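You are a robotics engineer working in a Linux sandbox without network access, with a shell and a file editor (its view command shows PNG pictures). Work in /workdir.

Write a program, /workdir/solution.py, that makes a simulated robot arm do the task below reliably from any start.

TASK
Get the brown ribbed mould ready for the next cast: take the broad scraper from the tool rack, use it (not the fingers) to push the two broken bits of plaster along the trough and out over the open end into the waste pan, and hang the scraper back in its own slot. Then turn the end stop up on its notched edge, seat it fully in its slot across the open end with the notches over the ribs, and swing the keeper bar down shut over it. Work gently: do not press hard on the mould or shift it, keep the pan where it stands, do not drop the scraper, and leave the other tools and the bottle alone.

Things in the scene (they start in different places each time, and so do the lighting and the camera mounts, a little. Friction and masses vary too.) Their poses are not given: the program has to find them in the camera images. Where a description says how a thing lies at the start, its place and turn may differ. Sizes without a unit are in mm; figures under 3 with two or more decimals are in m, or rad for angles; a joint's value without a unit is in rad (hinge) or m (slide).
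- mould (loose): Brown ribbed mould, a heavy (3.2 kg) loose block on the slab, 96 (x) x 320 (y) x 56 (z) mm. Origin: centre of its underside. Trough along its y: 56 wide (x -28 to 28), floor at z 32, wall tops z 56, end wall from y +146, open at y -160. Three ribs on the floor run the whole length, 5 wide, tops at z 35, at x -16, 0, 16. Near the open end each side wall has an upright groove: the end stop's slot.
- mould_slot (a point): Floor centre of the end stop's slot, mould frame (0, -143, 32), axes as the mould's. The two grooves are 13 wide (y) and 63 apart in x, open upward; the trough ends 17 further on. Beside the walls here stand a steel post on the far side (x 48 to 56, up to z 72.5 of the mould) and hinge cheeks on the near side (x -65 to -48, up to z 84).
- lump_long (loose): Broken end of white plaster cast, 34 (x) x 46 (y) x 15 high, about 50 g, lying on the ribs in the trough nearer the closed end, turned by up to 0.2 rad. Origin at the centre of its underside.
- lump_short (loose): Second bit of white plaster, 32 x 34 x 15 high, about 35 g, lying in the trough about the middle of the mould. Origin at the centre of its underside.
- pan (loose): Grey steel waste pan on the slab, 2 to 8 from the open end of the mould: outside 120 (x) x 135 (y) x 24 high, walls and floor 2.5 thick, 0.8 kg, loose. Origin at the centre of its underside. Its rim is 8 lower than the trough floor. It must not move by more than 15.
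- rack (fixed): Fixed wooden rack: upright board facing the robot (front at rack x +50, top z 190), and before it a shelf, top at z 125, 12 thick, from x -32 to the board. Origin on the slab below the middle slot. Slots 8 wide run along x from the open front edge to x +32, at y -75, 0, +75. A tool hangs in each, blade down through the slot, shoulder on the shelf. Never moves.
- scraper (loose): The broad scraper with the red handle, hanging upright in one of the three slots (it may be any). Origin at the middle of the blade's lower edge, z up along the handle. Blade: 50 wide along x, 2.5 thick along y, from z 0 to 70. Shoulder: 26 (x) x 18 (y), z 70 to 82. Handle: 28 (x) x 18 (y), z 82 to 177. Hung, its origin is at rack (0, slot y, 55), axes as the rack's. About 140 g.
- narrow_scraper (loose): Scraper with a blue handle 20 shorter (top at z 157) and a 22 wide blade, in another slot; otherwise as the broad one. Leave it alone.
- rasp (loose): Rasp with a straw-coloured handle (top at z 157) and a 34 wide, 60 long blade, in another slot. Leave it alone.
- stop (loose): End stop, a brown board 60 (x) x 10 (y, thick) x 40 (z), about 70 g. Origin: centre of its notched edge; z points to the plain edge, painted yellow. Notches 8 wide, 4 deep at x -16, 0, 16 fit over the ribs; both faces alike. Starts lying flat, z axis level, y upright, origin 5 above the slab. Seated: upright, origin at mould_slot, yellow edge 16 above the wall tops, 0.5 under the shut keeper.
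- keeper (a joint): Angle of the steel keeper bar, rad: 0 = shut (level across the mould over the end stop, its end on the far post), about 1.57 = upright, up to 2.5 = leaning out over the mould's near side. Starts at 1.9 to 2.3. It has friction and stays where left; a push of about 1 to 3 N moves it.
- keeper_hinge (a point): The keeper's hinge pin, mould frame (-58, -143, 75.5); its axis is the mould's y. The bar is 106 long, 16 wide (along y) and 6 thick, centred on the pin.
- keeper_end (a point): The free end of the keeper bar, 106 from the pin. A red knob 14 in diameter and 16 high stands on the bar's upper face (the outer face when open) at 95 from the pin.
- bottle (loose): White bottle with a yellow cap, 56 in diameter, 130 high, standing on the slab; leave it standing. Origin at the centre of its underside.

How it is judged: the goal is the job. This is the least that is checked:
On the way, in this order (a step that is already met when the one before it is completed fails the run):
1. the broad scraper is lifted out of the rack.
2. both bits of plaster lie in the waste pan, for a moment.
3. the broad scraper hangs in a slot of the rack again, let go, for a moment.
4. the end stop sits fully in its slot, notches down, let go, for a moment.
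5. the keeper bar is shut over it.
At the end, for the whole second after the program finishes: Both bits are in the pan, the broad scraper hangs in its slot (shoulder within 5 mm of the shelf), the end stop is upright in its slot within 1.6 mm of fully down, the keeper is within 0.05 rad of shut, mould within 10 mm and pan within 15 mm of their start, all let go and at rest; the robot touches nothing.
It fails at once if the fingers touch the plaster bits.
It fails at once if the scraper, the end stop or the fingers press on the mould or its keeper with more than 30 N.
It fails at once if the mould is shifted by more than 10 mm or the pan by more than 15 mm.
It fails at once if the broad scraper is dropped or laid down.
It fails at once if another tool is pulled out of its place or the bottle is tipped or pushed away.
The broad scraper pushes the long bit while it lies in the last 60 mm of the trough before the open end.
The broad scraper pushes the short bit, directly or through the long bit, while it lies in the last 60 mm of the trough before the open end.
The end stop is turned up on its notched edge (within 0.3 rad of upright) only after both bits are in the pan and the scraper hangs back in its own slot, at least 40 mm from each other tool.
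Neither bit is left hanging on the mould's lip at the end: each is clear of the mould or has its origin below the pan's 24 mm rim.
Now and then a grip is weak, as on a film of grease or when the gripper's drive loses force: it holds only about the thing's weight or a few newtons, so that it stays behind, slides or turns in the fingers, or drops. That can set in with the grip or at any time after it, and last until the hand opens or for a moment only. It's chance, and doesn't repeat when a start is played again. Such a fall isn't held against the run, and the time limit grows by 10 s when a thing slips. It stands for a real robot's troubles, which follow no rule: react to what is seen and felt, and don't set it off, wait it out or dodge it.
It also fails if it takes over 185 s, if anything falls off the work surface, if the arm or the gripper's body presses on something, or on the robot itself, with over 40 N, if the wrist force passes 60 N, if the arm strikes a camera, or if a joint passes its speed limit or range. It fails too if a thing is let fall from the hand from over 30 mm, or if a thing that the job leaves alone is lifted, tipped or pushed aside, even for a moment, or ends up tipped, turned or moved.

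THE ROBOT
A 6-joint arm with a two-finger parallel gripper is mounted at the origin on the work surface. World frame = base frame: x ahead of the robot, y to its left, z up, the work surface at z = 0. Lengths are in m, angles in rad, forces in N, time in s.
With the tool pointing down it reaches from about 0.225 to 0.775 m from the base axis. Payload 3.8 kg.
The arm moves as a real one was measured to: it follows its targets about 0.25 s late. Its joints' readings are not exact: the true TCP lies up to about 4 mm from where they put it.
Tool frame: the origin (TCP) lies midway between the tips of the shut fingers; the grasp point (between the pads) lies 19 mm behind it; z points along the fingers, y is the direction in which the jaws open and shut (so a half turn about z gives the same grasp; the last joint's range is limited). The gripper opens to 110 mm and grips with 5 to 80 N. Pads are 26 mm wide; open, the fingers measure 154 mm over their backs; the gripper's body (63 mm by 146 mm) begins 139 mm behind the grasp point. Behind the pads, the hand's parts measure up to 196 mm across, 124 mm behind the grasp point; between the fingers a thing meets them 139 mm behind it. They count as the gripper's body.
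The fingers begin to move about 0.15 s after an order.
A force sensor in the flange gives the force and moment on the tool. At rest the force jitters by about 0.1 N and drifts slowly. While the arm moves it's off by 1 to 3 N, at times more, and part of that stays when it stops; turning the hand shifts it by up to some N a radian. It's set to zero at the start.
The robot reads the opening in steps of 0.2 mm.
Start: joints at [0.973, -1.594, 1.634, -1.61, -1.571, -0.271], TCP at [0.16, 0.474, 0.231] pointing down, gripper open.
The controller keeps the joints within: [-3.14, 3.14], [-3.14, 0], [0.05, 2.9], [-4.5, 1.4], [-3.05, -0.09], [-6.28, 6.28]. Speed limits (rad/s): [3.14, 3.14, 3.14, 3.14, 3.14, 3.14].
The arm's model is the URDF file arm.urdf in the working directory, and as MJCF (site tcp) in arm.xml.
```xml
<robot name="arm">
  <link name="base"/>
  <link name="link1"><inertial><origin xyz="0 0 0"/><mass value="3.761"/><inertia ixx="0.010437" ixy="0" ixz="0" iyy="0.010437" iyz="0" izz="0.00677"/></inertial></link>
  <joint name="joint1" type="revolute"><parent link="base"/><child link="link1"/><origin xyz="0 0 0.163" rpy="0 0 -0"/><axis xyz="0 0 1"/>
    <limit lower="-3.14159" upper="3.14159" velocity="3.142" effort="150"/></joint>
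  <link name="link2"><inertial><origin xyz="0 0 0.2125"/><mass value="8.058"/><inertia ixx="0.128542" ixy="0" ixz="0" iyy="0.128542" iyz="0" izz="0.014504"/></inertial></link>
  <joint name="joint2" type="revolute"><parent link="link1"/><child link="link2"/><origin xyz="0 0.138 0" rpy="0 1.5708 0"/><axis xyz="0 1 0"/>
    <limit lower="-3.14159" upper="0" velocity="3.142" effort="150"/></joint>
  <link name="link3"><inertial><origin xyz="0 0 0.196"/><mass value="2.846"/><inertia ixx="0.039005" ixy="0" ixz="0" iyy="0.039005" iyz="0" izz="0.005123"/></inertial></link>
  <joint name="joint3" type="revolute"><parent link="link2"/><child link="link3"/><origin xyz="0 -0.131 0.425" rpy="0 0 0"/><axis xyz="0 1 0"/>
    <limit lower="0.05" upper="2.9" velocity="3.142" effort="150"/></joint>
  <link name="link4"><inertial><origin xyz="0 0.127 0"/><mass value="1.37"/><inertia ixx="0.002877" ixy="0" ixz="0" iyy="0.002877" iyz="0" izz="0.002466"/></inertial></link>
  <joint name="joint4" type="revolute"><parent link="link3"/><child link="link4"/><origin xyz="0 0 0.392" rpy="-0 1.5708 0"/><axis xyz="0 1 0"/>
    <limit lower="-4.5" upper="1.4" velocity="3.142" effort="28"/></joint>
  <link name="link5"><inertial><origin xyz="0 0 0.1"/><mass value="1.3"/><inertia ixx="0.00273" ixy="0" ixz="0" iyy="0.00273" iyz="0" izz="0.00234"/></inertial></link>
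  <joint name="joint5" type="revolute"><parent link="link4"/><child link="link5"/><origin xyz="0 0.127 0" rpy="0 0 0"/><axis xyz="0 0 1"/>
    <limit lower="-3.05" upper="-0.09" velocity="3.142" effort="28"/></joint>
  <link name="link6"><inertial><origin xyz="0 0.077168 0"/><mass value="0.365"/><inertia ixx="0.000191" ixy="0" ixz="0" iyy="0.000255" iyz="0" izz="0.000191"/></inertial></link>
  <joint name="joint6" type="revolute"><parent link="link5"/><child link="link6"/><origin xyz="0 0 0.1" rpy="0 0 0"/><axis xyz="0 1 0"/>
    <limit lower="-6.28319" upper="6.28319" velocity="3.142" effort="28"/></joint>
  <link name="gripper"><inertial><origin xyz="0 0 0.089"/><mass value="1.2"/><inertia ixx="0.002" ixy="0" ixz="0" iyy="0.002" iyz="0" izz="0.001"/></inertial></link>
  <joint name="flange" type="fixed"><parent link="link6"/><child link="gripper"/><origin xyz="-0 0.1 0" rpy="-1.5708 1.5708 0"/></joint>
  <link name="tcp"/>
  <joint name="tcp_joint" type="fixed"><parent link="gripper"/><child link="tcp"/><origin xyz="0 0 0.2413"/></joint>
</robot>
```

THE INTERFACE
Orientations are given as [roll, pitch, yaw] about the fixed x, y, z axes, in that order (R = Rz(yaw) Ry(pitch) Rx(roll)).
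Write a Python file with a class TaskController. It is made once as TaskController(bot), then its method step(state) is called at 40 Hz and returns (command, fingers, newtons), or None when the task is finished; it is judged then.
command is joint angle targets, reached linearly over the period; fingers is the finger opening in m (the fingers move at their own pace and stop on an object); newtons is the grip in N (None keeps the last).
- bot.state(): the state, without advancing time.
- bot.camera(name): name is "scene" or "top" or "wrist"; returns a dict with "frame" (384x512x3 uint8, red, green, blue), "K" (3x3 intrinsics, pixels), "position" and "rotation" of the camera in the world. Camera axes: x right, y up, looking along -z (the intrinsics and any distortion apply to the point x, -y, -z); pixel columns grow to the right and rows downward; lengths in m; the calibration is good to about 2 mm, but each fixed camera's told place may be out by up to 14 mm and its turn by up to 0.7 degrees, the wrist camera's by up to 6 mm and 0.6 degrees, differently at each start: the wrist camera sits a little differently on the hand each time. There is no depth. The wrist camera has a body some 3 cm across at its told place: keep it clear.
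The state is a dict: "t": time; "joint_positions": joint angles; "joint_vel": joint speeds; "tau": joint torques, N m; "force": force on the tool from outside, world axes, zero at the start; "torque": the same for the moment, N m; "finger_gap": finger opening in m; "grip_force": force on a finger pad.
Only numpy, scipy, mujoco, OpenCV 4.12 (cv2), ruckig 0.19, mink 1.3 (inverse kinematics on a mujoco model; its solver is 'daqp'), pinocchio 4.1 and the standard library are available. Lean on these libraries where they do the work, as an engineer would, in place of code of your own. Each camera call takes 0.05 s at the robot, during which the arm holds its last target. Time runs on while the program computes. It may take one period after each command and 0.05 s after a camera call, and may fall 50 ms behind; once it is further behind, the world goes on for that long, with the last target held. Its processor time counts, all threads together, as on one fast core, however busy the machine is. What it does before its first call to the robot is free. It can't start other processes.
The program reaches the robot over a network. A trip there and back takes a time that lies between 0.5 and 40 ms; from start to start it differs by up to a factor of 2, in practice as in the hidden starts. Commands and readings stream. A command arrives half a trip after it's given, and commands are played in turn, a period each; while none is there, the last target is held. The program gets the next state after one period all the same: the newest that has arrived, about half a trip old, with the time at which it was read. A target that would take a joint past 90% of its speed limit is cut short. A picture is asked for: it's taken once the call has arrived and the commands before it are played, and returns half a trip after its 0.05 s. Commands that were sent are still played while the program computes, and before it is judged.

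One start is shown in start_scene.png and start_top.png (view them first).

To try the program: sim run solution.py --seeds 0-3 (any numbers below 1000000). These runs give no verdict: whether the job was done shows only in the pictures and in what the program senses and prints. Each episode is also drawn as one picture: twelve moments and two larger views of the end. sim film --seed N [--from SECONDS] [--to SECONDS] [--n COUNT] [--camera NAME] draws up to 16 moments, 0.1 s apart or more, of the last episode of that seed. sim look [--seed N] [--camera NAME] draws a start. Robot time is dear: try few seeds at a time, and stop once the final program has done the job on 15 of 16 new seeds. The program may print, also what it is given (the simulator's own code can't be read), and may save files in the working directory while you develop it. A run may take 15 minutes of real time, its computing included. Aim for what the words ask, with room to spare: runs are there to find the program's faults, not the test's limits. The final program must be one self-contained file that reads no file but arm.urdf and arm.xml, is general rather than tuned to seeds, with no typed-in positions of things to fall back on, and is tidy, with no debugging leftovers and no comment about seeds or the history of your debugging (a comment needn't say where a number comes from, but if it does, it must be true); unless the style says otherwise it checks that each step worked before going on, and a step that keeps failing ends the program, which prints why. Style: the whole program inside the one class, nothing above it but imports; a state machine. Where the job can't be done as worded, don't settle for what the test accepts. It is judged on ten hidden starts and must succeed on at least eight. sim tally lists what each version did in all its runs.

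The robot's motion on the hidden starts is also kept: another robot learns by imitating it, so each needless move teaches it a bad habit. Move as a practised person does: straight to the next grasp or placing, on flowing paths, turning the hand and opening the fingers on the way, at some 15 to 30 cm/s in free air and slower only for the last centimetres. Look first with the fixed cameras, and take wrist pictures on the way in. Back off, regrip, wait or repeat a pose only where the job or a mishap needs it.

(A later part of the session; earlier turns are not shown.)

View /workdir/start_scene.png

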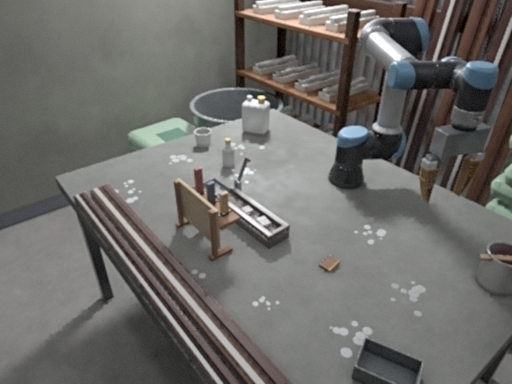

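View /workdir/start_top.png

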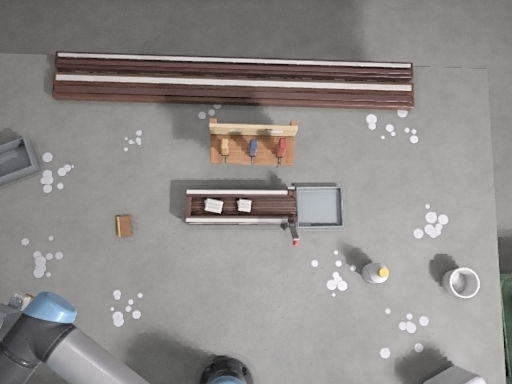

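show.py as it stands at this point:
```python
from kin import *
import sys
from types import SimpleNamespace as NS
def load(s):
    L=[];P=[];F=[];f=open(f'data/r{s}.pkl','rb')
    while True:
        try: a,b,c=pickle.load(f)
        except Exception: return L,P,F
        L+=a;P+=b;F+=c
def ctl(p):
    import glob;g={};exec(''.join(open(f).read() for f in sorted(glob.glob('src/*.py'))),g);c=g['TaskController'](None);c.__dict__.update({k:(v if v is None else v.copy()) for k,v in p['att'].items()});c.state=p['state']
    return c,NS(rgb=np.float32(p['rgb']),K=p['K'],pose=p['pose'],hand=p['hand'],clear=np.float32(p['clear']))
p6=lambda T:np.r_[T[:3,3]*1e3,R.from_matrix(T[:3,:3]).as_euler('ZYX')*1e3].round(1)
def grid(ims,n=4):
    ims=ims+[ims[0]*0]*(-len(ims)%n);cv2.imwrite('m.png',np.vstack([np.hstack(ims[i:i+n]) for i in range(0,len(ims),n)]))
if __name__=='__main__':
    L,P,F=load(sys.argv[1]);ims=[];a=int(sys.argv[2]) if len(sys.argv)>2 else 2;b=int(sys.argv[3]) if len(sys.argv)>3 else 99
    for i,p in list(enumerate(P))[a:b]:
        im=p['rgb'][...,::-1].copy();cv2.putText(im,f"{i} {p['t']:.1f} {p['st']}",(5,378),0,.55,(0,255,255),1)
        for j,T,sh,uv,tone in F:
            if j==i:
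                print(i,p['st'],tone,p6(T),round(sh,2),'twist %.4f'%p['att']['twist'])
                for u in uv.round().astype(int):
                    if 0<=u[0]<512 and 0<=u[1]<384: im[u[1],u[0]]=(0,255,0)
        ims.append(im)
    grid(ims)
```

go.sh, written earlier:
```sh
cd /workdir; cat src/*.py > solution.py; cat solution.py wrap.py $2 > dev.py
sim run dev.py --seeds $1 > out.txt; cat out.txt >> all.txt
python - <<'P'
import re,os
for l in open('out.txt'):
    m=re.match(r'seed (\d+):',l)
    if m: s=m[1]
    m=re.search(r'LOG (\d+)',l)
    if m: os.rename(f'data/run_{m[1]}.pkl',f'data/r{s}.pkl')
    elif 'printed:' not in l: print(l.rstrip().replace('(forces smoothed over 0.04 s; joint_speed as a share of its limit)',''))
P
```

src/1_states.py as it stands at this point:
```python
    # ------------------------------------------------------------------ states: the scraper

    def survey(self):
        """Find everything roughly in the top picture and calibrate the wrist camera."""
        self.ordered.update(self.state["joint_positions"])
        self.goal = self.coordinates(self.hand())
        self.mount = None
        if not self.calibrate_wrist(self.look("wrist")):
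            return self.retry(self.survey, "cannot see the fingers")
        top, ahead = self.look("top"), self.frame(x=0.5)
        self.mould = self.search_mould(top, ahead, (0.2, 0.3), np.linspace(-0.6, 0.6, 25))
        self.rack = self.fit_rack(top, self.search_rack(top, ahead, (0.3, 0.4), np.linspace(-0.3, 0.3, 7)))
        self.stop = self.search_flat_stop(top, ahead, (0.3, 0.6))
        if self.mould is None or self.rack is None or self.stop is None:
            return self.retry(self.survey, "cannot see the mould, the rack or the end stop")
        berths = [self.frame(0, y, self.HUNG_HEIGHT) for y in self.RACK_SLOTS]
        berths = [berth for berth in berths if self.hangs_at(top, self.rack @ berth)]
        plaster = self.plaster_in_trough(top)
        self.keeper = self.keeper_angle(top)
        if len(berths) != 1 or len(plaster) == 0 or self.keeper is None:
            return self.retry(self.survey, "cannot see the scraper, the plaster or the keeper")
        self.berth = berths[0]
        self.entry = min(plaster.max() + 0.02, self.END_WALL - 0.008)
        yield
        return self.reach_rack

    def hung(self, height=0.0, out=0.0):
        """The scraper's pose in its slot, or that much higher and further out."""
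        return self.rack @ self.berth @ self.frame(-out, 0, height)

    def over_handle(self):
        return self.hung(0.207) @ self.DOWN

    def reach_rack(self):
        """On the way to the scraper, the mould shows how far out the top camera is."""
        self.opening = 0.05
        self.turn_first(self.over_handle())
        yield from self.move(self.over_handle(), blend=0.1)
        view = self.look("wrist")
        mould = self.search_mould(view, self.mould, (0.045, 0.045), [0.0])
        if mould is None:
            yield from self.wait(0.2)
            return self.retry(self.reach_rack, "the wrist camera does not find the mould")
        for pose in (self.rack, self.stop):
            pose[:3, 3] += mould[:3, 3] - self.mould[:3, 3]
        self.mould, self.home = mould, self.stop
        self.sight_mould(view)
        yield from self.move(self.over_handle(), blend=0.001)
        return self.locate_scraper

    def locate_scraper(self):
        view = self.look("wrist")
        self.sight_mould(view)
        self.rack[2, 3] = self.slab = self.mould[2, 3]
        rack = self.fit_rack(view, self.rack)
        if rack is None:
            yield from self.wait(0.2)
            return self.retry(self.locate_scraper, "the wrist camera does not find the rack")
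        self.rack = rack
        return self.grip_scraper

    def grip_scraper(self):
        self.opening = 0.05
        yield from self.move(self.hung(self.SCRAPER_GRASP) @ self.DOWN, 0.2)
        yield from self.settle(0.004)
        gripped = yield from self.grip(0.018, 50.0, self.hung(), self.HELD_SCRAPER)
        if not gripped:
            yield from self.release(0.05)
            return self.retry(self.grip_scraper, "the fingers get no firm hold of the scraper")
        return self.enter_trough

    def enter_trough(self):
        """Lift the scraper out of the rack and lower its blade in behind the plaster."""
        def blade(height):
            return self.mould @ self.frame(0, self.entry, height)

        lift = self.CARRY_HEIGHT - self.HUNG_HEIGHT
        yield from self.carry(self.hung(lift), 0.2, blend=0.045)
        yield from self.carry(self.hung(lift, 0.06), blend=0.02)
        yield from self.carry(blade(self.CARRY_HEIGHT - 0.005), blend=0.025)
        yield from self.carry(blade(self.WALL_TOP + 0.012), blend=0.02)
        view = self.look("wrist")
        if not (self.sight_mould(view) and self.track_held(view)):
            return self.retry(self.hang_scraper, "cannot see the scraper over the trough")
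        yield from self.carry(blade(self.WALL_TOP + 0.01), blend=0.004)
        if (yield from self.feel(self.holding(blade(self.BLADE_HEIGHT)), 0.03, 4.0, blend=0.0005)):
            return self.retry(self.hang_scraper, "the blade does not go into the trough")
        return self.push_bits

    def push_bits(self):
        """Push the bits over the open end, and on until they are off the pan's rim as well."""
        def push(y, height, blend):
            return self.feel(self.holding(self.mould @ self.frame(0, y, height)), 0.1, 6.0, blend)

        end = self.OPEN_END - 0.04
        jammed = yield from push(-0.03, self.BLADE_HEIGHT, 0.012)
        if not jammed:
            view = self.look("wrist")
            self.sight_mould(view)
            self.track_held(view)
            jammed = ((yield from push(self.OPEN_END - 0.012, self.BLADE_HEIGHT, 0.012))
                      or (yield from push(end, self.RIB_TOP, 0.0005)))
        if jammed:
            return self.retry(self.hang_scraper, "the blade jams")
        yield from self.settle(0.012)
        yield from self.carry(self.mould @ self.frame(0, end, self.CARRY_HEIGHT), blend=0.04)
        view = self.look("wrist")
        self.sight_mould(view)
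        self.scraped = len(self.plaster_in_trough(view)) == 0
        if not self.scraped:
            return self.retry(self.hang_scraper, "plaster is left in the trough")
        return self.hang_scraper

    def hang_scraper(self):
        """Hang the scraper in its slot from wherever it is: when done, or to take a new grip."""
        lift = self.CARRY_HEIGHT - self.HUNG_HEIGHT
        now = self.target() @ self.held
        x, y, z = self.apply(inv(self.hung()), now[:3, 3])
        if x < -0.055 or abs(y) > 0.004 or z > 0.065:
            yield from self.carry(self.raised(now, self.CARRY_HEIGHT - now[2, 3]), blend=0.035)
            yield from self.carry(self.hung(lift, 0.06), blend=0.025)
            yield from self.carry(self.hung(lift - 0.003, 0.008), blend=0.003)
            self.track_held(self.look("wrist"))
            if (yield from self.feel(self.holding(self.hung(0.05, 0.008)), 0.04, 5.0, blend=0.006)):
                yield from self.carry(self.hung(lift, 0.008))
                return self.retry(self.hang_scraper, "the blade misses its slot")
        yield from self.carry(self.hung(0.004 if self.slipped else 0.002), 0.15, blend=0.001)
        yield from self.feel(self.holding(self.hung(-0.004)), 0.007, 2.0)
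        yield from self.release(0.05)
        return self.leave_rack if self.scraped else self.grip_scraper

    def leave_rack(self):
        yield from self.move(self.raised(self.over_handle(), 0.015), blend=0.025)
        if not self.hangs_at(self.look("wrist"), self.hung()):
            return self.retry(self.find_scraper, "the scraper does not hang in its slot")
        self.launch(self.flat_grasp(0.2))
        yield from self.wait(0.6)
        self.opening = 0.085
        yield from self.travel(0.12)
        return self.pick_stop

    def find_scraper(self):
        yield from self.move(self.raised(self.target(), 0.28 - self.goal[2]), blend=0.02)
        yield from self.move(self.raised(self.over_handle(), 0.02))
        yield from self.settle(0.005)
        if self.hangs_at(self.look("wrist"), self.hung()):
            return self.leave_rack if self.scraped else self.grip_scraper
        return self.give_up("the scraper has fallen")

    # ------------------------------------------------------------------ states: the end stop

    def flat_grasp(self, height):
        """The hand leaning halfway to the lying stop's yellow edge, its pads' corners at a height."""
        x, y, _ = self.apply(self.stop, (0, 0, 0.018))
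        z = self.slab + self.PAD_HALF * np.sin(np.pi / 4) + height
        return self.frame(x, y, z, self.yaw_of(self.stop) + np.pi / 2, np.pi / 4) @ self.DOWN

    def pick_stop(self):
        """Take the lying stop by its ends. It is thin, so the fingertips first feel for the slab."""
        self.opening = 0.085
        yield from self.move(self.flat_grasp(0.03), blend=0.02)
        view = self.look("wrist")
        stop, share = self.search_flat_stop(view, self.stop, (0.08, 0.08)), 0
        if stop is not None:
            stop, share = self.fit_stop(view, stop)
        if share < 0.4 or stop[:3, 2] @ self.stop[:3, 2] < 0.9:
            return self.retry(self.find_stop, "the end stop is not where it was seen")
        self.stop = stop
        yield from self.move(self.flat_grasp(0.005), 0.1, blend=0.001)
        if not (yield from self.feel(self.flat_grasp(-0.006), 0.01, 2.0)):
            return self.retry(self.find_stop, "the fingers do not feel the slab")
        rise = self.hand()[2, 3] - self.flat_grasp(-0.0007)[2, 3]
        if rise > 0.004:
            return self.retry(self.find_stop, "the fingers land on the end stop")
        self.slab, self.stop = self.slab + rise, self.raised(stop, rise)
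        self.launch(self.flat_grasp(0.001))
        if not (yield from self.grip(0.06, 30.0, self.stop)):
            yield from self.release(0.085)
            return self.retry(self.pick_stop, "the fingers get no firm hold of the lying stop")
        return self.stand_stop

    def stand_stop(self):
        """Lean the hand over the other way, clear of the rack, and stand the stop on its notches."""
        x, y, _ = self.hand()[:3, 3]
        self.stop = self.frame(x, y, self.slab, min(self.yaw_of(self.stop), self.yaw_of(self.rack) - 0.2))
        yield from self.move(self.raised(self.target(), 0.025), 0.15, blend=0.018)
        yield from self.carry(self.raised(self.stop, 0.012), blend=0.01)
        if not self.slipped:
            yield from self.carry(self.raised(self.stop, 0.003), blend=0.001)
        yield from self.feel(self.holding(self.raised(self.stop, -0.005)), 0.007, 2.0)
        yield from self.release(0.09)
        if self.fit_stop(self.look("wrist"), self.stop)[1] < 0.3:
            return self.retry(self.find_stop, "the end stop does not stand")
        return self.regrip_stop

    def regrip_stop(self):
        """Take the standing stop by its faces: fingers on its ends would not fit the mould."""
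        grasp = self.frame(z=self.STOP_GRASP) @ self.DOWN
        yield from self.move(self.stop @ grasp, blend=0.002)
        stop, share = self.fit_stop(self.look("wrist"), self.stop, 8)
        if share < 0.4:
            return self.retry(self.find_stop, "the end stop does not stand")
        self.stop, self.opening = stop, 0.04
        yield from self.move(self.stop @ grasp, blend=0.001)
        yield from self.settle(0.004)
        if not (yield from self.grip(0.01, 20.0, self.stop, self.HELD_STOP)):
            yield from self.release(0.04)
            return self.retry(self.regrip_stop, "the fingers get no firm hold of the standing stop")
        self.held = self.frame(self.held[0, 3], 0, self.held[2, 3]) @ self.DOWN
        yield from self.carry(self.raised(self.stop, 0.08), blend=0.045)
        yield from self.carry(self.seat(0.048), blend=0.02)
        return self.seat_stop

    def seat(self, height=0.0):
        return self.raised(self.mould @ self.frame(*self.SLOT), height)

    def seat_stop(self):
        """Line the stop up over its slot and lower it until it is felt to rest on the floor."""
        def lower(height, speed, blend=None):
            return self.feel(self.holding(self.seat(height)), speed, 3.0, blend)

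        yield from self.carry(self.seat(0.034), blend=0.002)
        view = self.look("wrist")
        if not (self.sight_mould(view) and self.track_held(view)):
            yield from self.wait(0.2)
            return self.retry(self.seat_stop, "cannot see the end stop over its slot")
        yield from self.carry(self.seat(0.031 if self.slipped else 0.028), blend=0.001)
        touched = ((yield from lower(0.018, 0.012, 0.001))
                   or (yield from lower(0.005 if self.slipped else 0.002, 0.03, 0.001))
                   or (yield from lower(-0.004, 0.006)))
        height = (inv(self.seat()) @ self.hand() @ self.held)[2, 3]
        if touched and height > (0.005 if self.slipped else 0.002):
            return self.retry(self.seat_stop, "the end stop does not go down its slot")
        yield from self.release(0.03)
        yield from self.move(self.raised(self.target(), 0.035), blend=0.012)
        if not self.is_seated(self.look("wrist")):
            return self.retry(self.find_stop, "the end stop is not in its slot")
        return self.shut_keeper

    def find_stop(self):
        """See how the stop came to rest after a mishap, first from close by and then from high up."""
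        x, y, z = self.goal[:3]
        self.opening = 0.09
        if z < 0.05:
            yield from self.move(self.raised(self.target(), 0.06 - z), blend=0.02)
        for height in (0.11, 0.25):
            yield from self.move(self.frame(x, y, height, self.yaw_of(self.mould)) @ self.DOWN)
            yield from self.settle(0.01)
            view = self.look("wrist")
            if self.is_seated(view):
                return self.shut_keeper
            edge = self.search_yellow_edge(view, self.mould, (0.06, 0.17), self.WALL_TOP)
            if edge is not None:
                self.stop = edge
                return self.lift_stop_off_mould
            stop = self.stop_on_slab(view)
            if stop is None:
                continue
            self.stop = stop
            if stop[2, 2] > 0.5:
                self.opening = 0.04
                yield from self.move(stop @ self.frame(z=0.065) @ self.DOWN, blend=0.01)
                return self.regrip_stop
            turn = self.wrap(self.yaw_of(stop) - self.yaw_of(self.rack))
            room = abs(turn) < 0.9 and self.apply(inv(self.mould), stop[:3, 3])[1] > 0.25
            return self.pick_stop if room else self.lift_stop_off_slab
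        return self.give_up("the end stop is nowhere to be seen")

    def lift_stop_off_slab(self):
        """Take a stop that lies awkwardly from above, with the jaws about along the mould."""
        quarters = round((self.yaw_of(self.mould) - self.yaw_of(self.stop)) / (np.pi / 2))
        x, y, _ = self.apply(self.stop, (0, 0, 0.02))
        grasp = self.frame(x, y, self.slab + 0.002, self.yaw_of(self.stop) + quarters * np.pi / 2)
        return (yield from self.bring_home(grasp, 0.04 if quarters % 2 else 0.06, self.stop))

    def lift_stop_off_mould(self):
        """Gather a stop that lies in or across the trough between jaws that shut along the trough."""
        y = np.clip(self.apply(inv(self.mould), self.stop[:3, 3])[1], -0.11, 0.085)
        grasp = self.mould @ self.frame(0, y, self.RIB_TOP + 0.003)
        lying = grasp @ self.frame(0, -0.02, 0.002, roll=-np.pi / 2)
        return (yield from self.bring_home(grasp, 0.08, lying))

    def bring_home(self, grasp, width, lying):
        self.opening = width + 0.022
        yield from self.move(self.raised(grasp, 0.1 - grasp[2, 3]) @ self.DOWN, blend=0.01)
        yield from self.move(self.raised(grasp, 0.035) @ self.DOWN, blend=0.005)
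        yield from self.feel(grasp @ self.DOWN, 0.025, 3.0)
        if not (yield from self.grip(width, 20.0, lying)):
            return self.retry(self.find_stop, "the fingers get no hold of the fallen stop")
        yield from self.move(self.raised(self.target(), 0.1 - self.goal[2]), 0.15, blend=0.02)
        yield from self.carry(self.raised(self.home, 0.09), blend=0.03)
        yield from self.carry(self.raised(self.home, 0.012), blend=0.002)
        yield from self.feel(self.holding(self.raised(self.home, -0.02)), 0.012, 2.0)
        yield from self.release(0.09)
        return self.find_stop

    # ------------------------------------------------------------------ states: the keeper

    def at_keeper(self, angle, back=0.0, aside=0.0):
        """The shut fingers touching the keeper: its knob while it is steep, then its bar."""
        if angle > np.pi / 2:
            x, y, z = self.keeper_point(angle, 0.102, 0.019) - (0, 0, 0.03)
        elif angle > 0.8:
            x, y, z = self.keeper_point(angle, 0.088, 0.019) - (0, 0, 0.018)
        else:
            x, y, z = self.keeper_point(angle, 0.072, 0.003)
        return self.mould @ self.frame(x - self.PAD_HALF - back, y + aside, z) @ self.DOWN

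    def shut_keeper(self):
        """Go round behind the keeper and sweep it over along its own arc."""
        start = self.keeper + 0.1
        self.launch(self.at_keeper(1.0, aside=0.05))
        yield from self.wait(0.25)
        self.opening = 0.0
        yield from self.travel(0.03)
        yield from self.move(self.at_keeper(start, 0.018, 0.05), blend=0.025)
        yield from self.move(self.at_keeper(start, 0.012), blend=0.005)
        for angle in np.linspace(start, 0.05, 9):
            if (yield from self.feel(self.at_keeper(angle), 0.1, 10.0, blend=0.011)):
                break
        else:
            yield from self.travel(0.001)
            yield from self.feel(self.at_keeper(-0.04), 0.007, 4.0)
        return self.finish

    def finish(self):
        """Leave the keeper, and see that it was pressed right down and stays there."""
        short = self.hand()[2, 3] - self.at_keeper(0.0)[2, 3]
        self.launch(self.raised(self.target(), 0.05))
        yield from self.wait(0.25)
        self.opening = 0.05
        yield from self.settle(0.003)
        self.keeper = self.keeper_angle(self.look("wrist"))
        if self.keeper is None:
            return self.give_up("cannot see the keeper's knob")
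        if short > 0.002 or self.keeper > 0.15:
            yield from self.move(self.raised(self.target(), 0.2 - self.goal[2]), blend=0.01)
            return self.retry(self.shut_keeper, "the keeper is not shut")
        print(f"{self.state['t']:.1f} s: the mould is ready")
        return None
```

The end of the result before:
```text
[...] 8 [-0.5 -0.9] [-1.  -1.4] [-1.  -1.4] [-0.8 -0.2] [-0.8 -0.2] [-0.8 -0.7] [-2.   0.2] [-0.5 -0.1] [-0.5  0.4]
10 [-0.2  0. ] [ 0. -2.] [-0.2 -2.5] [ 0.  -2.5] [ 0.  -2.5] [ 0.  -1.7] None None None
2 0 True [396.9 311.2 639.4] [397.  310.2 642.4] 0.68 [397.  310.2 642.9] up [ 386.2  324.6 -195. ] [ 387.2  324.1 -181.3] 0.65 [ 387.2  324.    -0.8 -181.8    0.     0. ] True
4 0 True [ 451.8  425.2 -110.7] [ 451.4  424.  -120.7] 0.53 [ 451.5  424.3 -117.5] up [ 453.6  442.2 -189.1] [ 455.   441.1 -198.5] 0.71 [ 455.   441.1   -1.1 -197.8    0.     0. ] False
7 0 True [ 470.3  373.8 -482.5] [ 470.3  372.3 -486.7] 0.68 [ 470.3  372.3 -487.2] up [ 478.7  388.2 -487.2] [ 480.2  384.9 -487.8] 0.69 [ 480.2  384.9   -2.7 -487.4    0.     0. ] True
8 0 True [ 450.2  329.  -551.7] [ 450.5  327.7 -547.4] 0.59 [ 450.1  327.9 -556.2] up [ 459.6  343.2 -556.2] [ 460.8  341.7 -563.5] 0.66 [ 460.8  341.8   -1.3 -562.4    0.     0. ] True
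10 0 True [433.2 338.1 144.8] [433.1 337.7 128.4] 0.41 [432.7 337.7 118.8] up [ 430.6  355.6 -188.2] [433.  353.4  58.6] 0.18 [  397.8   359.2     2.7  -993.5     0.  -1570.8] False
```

```bash
cd /workdir; sed -i 's/if share < 0.4 or stop\[:3, 2\]/if share < 0.25 or stop[:3, 2]/' src/1_states.py
cat > summ.py <<'E'
from show import *
for s in sys.argv[1:]:
    L,P,F=load(s);f=np.array([l[0]['force'] for l in L]);o={}
    for k in range(30,len(L)):
        e=np.linalg.norm(f[k]-np.median(f[max(0,k-50):k-8],0));o[L[k][1]]=max(o.get(L[k][1],0),e)
    g=np.array([(l[0]['t'],l[0]['grip_force'],l[0]['finger_gap']*1e3,l[3]) for l in L]);ev=[];k=1;t0=0
    while k<len(g):
        if g[k,3]==0 and g[k-1,3]>0:t0=g[k,0]
        if g[k,3]==0 and g[max(0,k-3):k,1].max()>17 and g[k,1]<.6*g[k-3:k,1].max():
            j=k;top=g[k-3:k,1].max()
            while j<len(g)-1 and .5<g[j,1]<.6*top and g[j,3]==0:j+=1
            ev.append(f"SAG {L[k][1]} t={g[k,0]:.1f} (+{g[k,0]-t0:.1f}) {g[j,0]-g[k,0]:.2f}s "+('lost' if g[j,1]<=.5 else 'back' if g[j,3]==0 else 'till open'));k=j+3
        k+=1
    print(s,' '.join(f'{a}:{b:.0f}' for a,b in o.items() if b>5),ev)
E
bash go.sh 3,5,6,11-17; python summ.py 3 5 6 {11..17}
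```

```text
seed 3: stopped at 0.41 s: the program stopped with an error, or used up its computing time (0.41 s)
  peaks : {'wrist_N': 0.13, 'joint_speed': 0.01}
    Traceback (most recent call last):
      File "/workdir/dev.py", line 1048, in step
        pickle.dump((s.L[s.n[0]:],s.P[s.n[1]:],s.F[s.n[2]:]),s.f);s.f.flush();s.n=[len(s.L),len(s.P),len(s.F)]
        ~~~~~~~~~~~^^^^^^^^^^^^^^^^^^^^^^^^^^^^^^^^^^^^^^^^^^^^^^
    _pickle.PicklingError: Can't pickle <class '__main__.Robot'>: attribute lookup Robot on __main__ failed
    nanobind: leaked 3 instances!
     - leaked instance 0x55cb81f059f8 of type "ruckig.Ruckig"
     - leaked instance 0x7f7b245e56c8 of type "ruckig.Trajectory"
     - leaked instance 0x7f7b245e4cc8 of type "ruckig.Trajectory"
    nanobind: leaked 2 types!
     - leaked type "ruckig.Trajectory"
     - leaked type "ruckig.Ruckig"
    nanobind: leaked 19 functions!
     - leaked function ""
     - leaked function ""
     - leaked function "validate_input"
     - leaked function ""
     - leaked function ""
     - leaked function "get_first_time_at_position"
     - leaked function "__init__"
     - leaked function "calculate"
     - leaked function "reset"
     - leaked function ""
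     - ... skipped remainder
    nanobind: this is likely caused by a reference counting issue in the binding code.
    See https://nanobind.readthedocs.io/en/latest/refleaks.html
seed 5: stopped at 0.37 s: the program stopped with an error, or used up its computing time (0.37 s)
  peaks : {'wrist_N': 0.15, 'joint_speed': 0.02}
    Traceback (most recent call last):
      File "/workdir/dev.py", line 1048, in step
        pickle.dump((s.L[s.n[0]:],s.P[s.n[1]:],s.F[s.n[2]:]),s.f);s.f.flush();s.n=[len(s.L),len(s.P),len(s.F)]
        ~~~~~~~~~~~^^^^^^^^^^^^^^^^^^^^^^^^^^^^^^^^^^^^^^^^^^^^^^
    _pickle.PicklingError: Can't pickle <class '__main__.Robot'>: attribute lookup Robot on __main__ failed
    nanobind: leaked 3 instances!
     - leaked instance 0x55c0e7dbe418 of type "ruckig.Ruckig"
     - leaked instance 0x7f301c9096c8 of type "ruckig.Trajectory"
     - leaked instance 0x7f301c908fc8 of type "ruckig.Trajectory"
    nanobind: leaked 2 types!
     - leaked type "ruckig.Trajectory"
     - leaked type "ruckig.Ruckig"
    nanobind: leaked 19 functions!
     - leaked function "filter_intermediate_positions"
     - leaked function "get_first_time_at_position"
     - leaked function ""
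     - leaked function "reset"
     - leaked function ""
     - leaked function ""
     - leaked function "at_time"
     - leaked function ""
     - leaked function "validate_input"
     - leaked function ""
     - ... skipped remainder
    nanobind: this is likely caused by a reference counting issue in the binding code.
    See https://nanobind.readthedocs.io/en/latest/refleaks.html
seed 6: stopped at 0.38 s: the program stopped with an error, or used up its computing time (0.38 s)
  peaks : {'wrist_N': 0.16, 'joint_speed': 0.02}
    Traceback (most recent call last):
      File "/workdir/dev.py", line 1048, in step
        pickle.dump((s.L[s.n[0]:],s.P[s.n[1]:],s.F[s.n[2]:]),s.f);s.f.flush();s.n=[len(s.L),len(s.P),len(s.F)]
        ~~~~~~~~~~~^^^^^^^^^^^^^^^^^^^^^^^^^^^^^^^^^^^^^^^^^^^^^^
    _pickle.PicklingError: Can't pickle <class '__main__.Robot'>: attribute lookup Robot on __main__ failed
    nanobind: leaked 3 instances!
     - leaked instance 0x7f6aebdccbc8 of type "ruckig.Trajectory"
     - leaked instance 0x7f6aebdcd448 of type "ruckig.Trajectory"
     - leaked instance 0x56064188cc08 of type "ruckig.Ruckig"
    nanobind: leaked 2 types!
     - leaked type "ruckig.Trajectory"
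     - leaked type "ruckig.Ruckig"
    nanobind: leaked 19 functions!
     - leaked function "filter_intermediate_positions"
     - leaked function ""
     - leaked function ""
     - leaked function "calculate"
     - leaked function ""
     - leaked function ""
     - leaked function "__init__"
     - leaked function "validate_input"
     - leaked function ""
     - leaked function "__init__"
     - ... skipped remainder
    nanobind: this is likely caused by a reference counting issue in the binding code.
    See https://nanobind.readthedocs.io/en/latest/refleaks.html
seed 11: stopped at 0.41 s: the program stopped with an error, or used up its computing time (0.41 s)
  peaks : {'wrist_N': 0.13, 'joint_speed': 0.01}
    Traceback (most recent call last):
      File "/workdir/dev.py", line 1048, in step
        pickle.dump((s.L[s.n[0]:],s.P[s.n[1]:],s.F[s.n[2]:]),s.f);s.f.flush();s.n=[len(s.L),len(s.P),len(s.F)]
        ~~~~~~~~~~~^^^^^^^^^^^^^^^^^^^^^^^^^^^^^^^^^^^^^^^^^^^^^^
    _pickle.PicklingError: Can't pickle <class '__main__.Robot'>: attribute lookup Robot on __main__ failed
    nanobind: leaked 3 instances!
     - leaked instance 0x55cb67b02758 of type "ruckig.Ruckig"
     - leaked instance 0x7fd0f23e90c8 of type "ruckig.Trajectory"
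     - leaked instance 0x7fd0f23e91c8 of type "ruckig.Trajectory"
    nanobind: leaked 2 types!
     - leaked type "ruckig.Trajectory"
     - leaked type "ruckig.Ruckig"
    nanobind: leaked 19 functions!
     - leaked function ""
     - leaked function ""
     - leaked function "__init__"
     - leaked function ""
     - leaked function ""
     - leaked function ""
     - leaked function "validate_input"
     - leaked function ""
     - leaked function "get_first_time_at_position"
     - leaked function "update"
     - ... skipped remainder
    nanobind: this is likely caused by a reference counting issue in the binding code.
    See https://nanobind.readthedocs.io/en/latest/refleaks.html
seed 12: stopped at 0.37 s: the program stopped with an error, or used up its computing time (0.37 s)
  peaks : {'wrist_N': 0.16, 'joint_speed': 0.02}
    Traceback (most recent call last):
      File "/workdir/dev.py", line 1048, in step
        pickle.dump((s.L[s.n[0]:],s.P[s.n[1]:],s.F[s.n[2]:]),s.f);s.f.flush();s.n=[len(s.L),len(s.P),len(s.F)]
        ~~~~~~~~~~~^^^^^^^^^^^^^^^^^^^^^^^^^^^^^^^^^^^^^^^^^^^^^^
    _pickle.PicklingError: Can't pickle <class '__main__.Robot'>: attribute lookup Robot on __main__ failed
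    nanobind: leaked 3 instances!
     - leaked instance 0x56133328fb08 of type "ruckig.Ruckig"
     - leaked instance 0x7f5f3f1cd448 of type "ruckig.Trajectory"
     - leaked instance 0x7f5f3f1cccc8 of type "ruckig.Trajectory"
    nanobind: leaked 2 types!
     - leaked type "ruckig.Trajectory"
     - leaked type "ruckig.Ruckig"
    nanobind: leaked 19 functions!
     - leaked function "reset"
     - leaked function "get_first_time_at_position"
     - leaked function ""
     - leaked function "validate_input"
     - leaked function ""
     - leaked function ""
     - leaked function "at_time"
     - leaked function ""
     - leaked function "filter_intermediate_positions"
     - leaked function ""
     - ... skipped remainder
    nanobind: this is likely caused by a reference counting issue in the binding code.
    See https://nanobind.readthedocs.io/en/latest/refleaks.html
seed 13: stopped at 0.38 s: the program stopped with an error, or used up its computing time (0.38 s)
  peaks : {'wrist_N': 0.16, 'joint_speed': 0.02}
    Traceback (most recent call last):
      File "/workdir/dev.py", line 1048, in step
        pickle.dump((s.L[s.n[0]:],s.P[s.n[1]:],s.F[s.n[2]:]),s.f);s.f.flush();s.n=[len(s.L),len(s.P),len(s.F)]
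        ~~~~~~~~~~~^^^^^^^^^^^^^^^^^^^^^^^^^^^^^^^^^^^^^^^^^^^^^^
    _pickle.PicklingError: Can't pickle <class '__main__.Robot'>: attribute lookup Robot on __main__ failed
    nanobind: leaked 3 instances!
     - leaked instance 0x7f5272dcce48 of type "ruckig.Trajectory"
     - leaked instance 0x55c3fad73758 of type "ruckig.Ruckig"
     - leaked instance 0x7f5272dccec8 of type "ruckig.Trajectory"
    nanobind: leaked 2 types!
     - leaked type "ruckig.Trajectory"
     - leaked type "ruckig.Ruckig"
    nanobind: leaked 19 functions!
     - leaked function ""
     - leaked function ""
     - leaked function ""
     - leaked function "filter_intermediate_positions"
     - leaked function "__init__"
     - leaked function ""
     - leaked function ""
     - leaked function "reset"
     - leaked function ""
     - leaked function "at_time"
     - ... skipped remainder
    nanobind: this is likely caused by a reference counting issue in the binding code.
    See https://nanobind.readthedocs.io/en/latest/refleaks.html
seed 14: stopped at 0.37 s: the program stopped with an error, or used up its computing time (0.37 s)
  peaks : {'wrist_N': 0.15, 'joint_speed': 0.02}
    Traceback (most recent call last):
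      File "/workdir/dev.py", line 1048, in step
        pickle.dump((s.L[s.n[0]:],s.P[s.n[1]:],s.F[s.n[2]:]),s.f);s.f.flush();s.n=[len(s.L),len(s.P),len(s.F)]
        ~~~~~~~~~~~^^^^^^^^^^^^^^^^^^^^^^^^^^^^^^^^^^^^^^^^^^^^^^
    _pickle.PicklingError: Can't pickle <class '__main__.Robot'>: attribute lookup Robot on __main__ failed
    nanobind: leaked 3 instances!
     - leaked instance 0x55b5b4e12b98 of type "ruckig.Ruckig"
     - leaked instance 0x7f79497c4bc8 of type "ruckig.Trajectory"
     - leaked instance 0x7f79497c5148 of type "ruckig.Trajectory"
    nanobind: leaked 2 types!
     - leaked type "ruckig.Trajectory"
     - leaked type "ruckig.Ruckig"
    nanobind: leaked 19 functions!
     - leaked function "__init__"
     - leaked function "filter_intermediate_positions"
     - leaked function ""
     - leaked function "__init__"
     - leaked function ""
     - leaked function "get_first_time_at_position"
     - leaked function "at_time"
     - leaked function ""
     - leaked function ""
     - leaked function "calculate"
     - ... skipped remainder
    nanobind: this is likely caused by a reference counting issue in the binding code.
    See https://nanobind.readthedocs.io/en/latest/refleaks.html
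seed 15: stopped at 0.40 s: the program stopped with an error, or used up its computing time (0.4 s)
  peaks : {'wrist_N': 0.16, 'joint_speed': 0.02}
    Traceback (most recent call last):
      File "/workdir/dev.py", line 1048, in step
        pickle.dump((s.L[s.n[0]:],s.P[s.n[1]:],s.F[s.n[2]:]),s.f);s.f.flush();s.n=[len(s.L),len(s.P),len(s.F)]
        ~~~~~~~~~~~^^^^^^^^^^^^^^^^^^^^^^^^^^^^^^^^^^^^^^^^^^^^^^
    _pickle.PicklingError: Can't pickle <class '__main__.Robot'>: attribute lookup Robot on __main__ failed
    nanobind: leaked 3 instances!
     - leaked instance 0x557dc794a908 of type "ruckig.Ruckig"
     - leaked instance 0x7fa3dd3c92c8 of type "ruckig.Trajectory"
     - leaked instance 0x7fa3dd3c93c8 of type "ruckig.Trajectory"
    nanobind: leaked 2 types!
     - leaked type "ruckig.Trajectory"
     - leaked type "ruckig.Ruckig"
    nanobind: leaked 19 functions!
     - leaked function ""
     - leaked function "update"
     - leaked function ""
     - leaked function ""
     - leaked function ""
     - leaked function "validate_input"
     - leaked function ""
     - leaked function ""
     - leaked function "__init__"
     - leaked function ""
     - ... skipped remainder
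    nanobind: this is likely caused by a reference counting issue in the binding code.
    See https://nanobind.readthedocs.io/en/latest/refleaks.html
seed 16: stopped at 0.40 s: the program stopped with an error, or used up its computing time (0.4 s)
  peaks : {'wrist_N': 0.16, 'joint_speed': 0.02}
    Traceback (most recent call last):
      File "/workdir/dev.py", line 1048, in step
        pickle.dump((s.L[s.n[0]:],s.P[s.n[1]:],s.F[s.n[2]:]),s.f);s.f.flush();s.n=[len(s.L),len(s.P),len(s.F)]
        ~~~~~~~~~~~^^^^^^^^^^^^^^^^^^^^^^^^^^^^^^^^^^^^^^^^^^^^^^
    _pickle.PicklingError: Can't pickle <class '__main__.Robot'>: attribute lookup Robot on __main__ failed
    nanobind: leaked 3 instances!
     - leaked instance 0x7f8ada7cd1c8 of type "ruckig.Trajectory"
     - leaked instance 0x562350c08518 of type "ruckig.Ruckig"
     - leaked instance 0x7f8ada7cd2c8 of type "ruckig.Trajectory"
    nanobind: leaked 2 types!
     - leaked type "ruckig.Trajectory"
     - leaked type "ruckig.Ruckig"
    nanobind: leaked 19 functions!
     - leaked function "update"
     - leaked function ""
     - leaked function ""
     - leaked function ""
     - leaked function "__init__"
     - leaked function ""
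     - leaked function ""
     - leaked function "__init__"
     - leaked function "get_first_time_at_position"
     - leaked function "calculate"
     - ... skipped remainder
    nanobind: this is likely caused by a reference counting issue in the binding code.
    See https://nanobind.readthedocs.io/en/latest/refleaks.html
seed 17: stopped at 0.38 s: the program stopped with an error, or used up its computing time (0.38 s)
  peaks : {'wrist_N': 0.16, 'joint_speed': 0.02}
    Traceback (most recent call last):
      File "/workdir/dev.py", line 1048, in step
        pickle.dump((s.L[s.n[0]:],s.P[s.n[1]:],s.F[s.n[2]:]),s.f);s.f.flush();s.n=[len(s.L),len(s.P),len(s.F)]
        ~~~~~~~~~~~^^^^^^^^^^^^^^^^^^^^^^^^^^^^^^^^^^^^^^^^^^^^^^
    _pickle.PicklingError: Can't pickle <class '__main__.Robot'>: attribute lookup Robot on __main__ failed
    nanobind: leaked 3 instances!
     - leaked instance 0x558fff81bbc8 of type "ruckig.Ruckig"
     - leaked instance 0x7fbe0ed04cc8 of type "ruckig.Trajectory"
     - leaked instance 0x7fbe0ed05448 of type "ruckig.Trajectory"
    nanobind: leaked 2 types!
     - leaked type "ruckig.Trajectory"
     - leaked type "ruckig.Ruckig"
    nanobind: leaked 19 functions!
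     - leaked function ""
     - leaked function "calculate"
     - leaked function ""
     - leaked function ""
     - leaked function ""
     - leaked function "validate_input"
     - leaked function ""
     - leaked function "update"
     - leaked function "get_first_time_at_position"
     - leaked function "at_time"
     - ... skipped remainder
    nanobind: this is likely caused by a reference counting issue in the binding code.
    See https://nanobind.readthedocs.io/en/latest/refleaks.html
10 run
3  []
5  []
6  []
11  []
12  []
13  []
14  []
15  []
16  []
17  []
```

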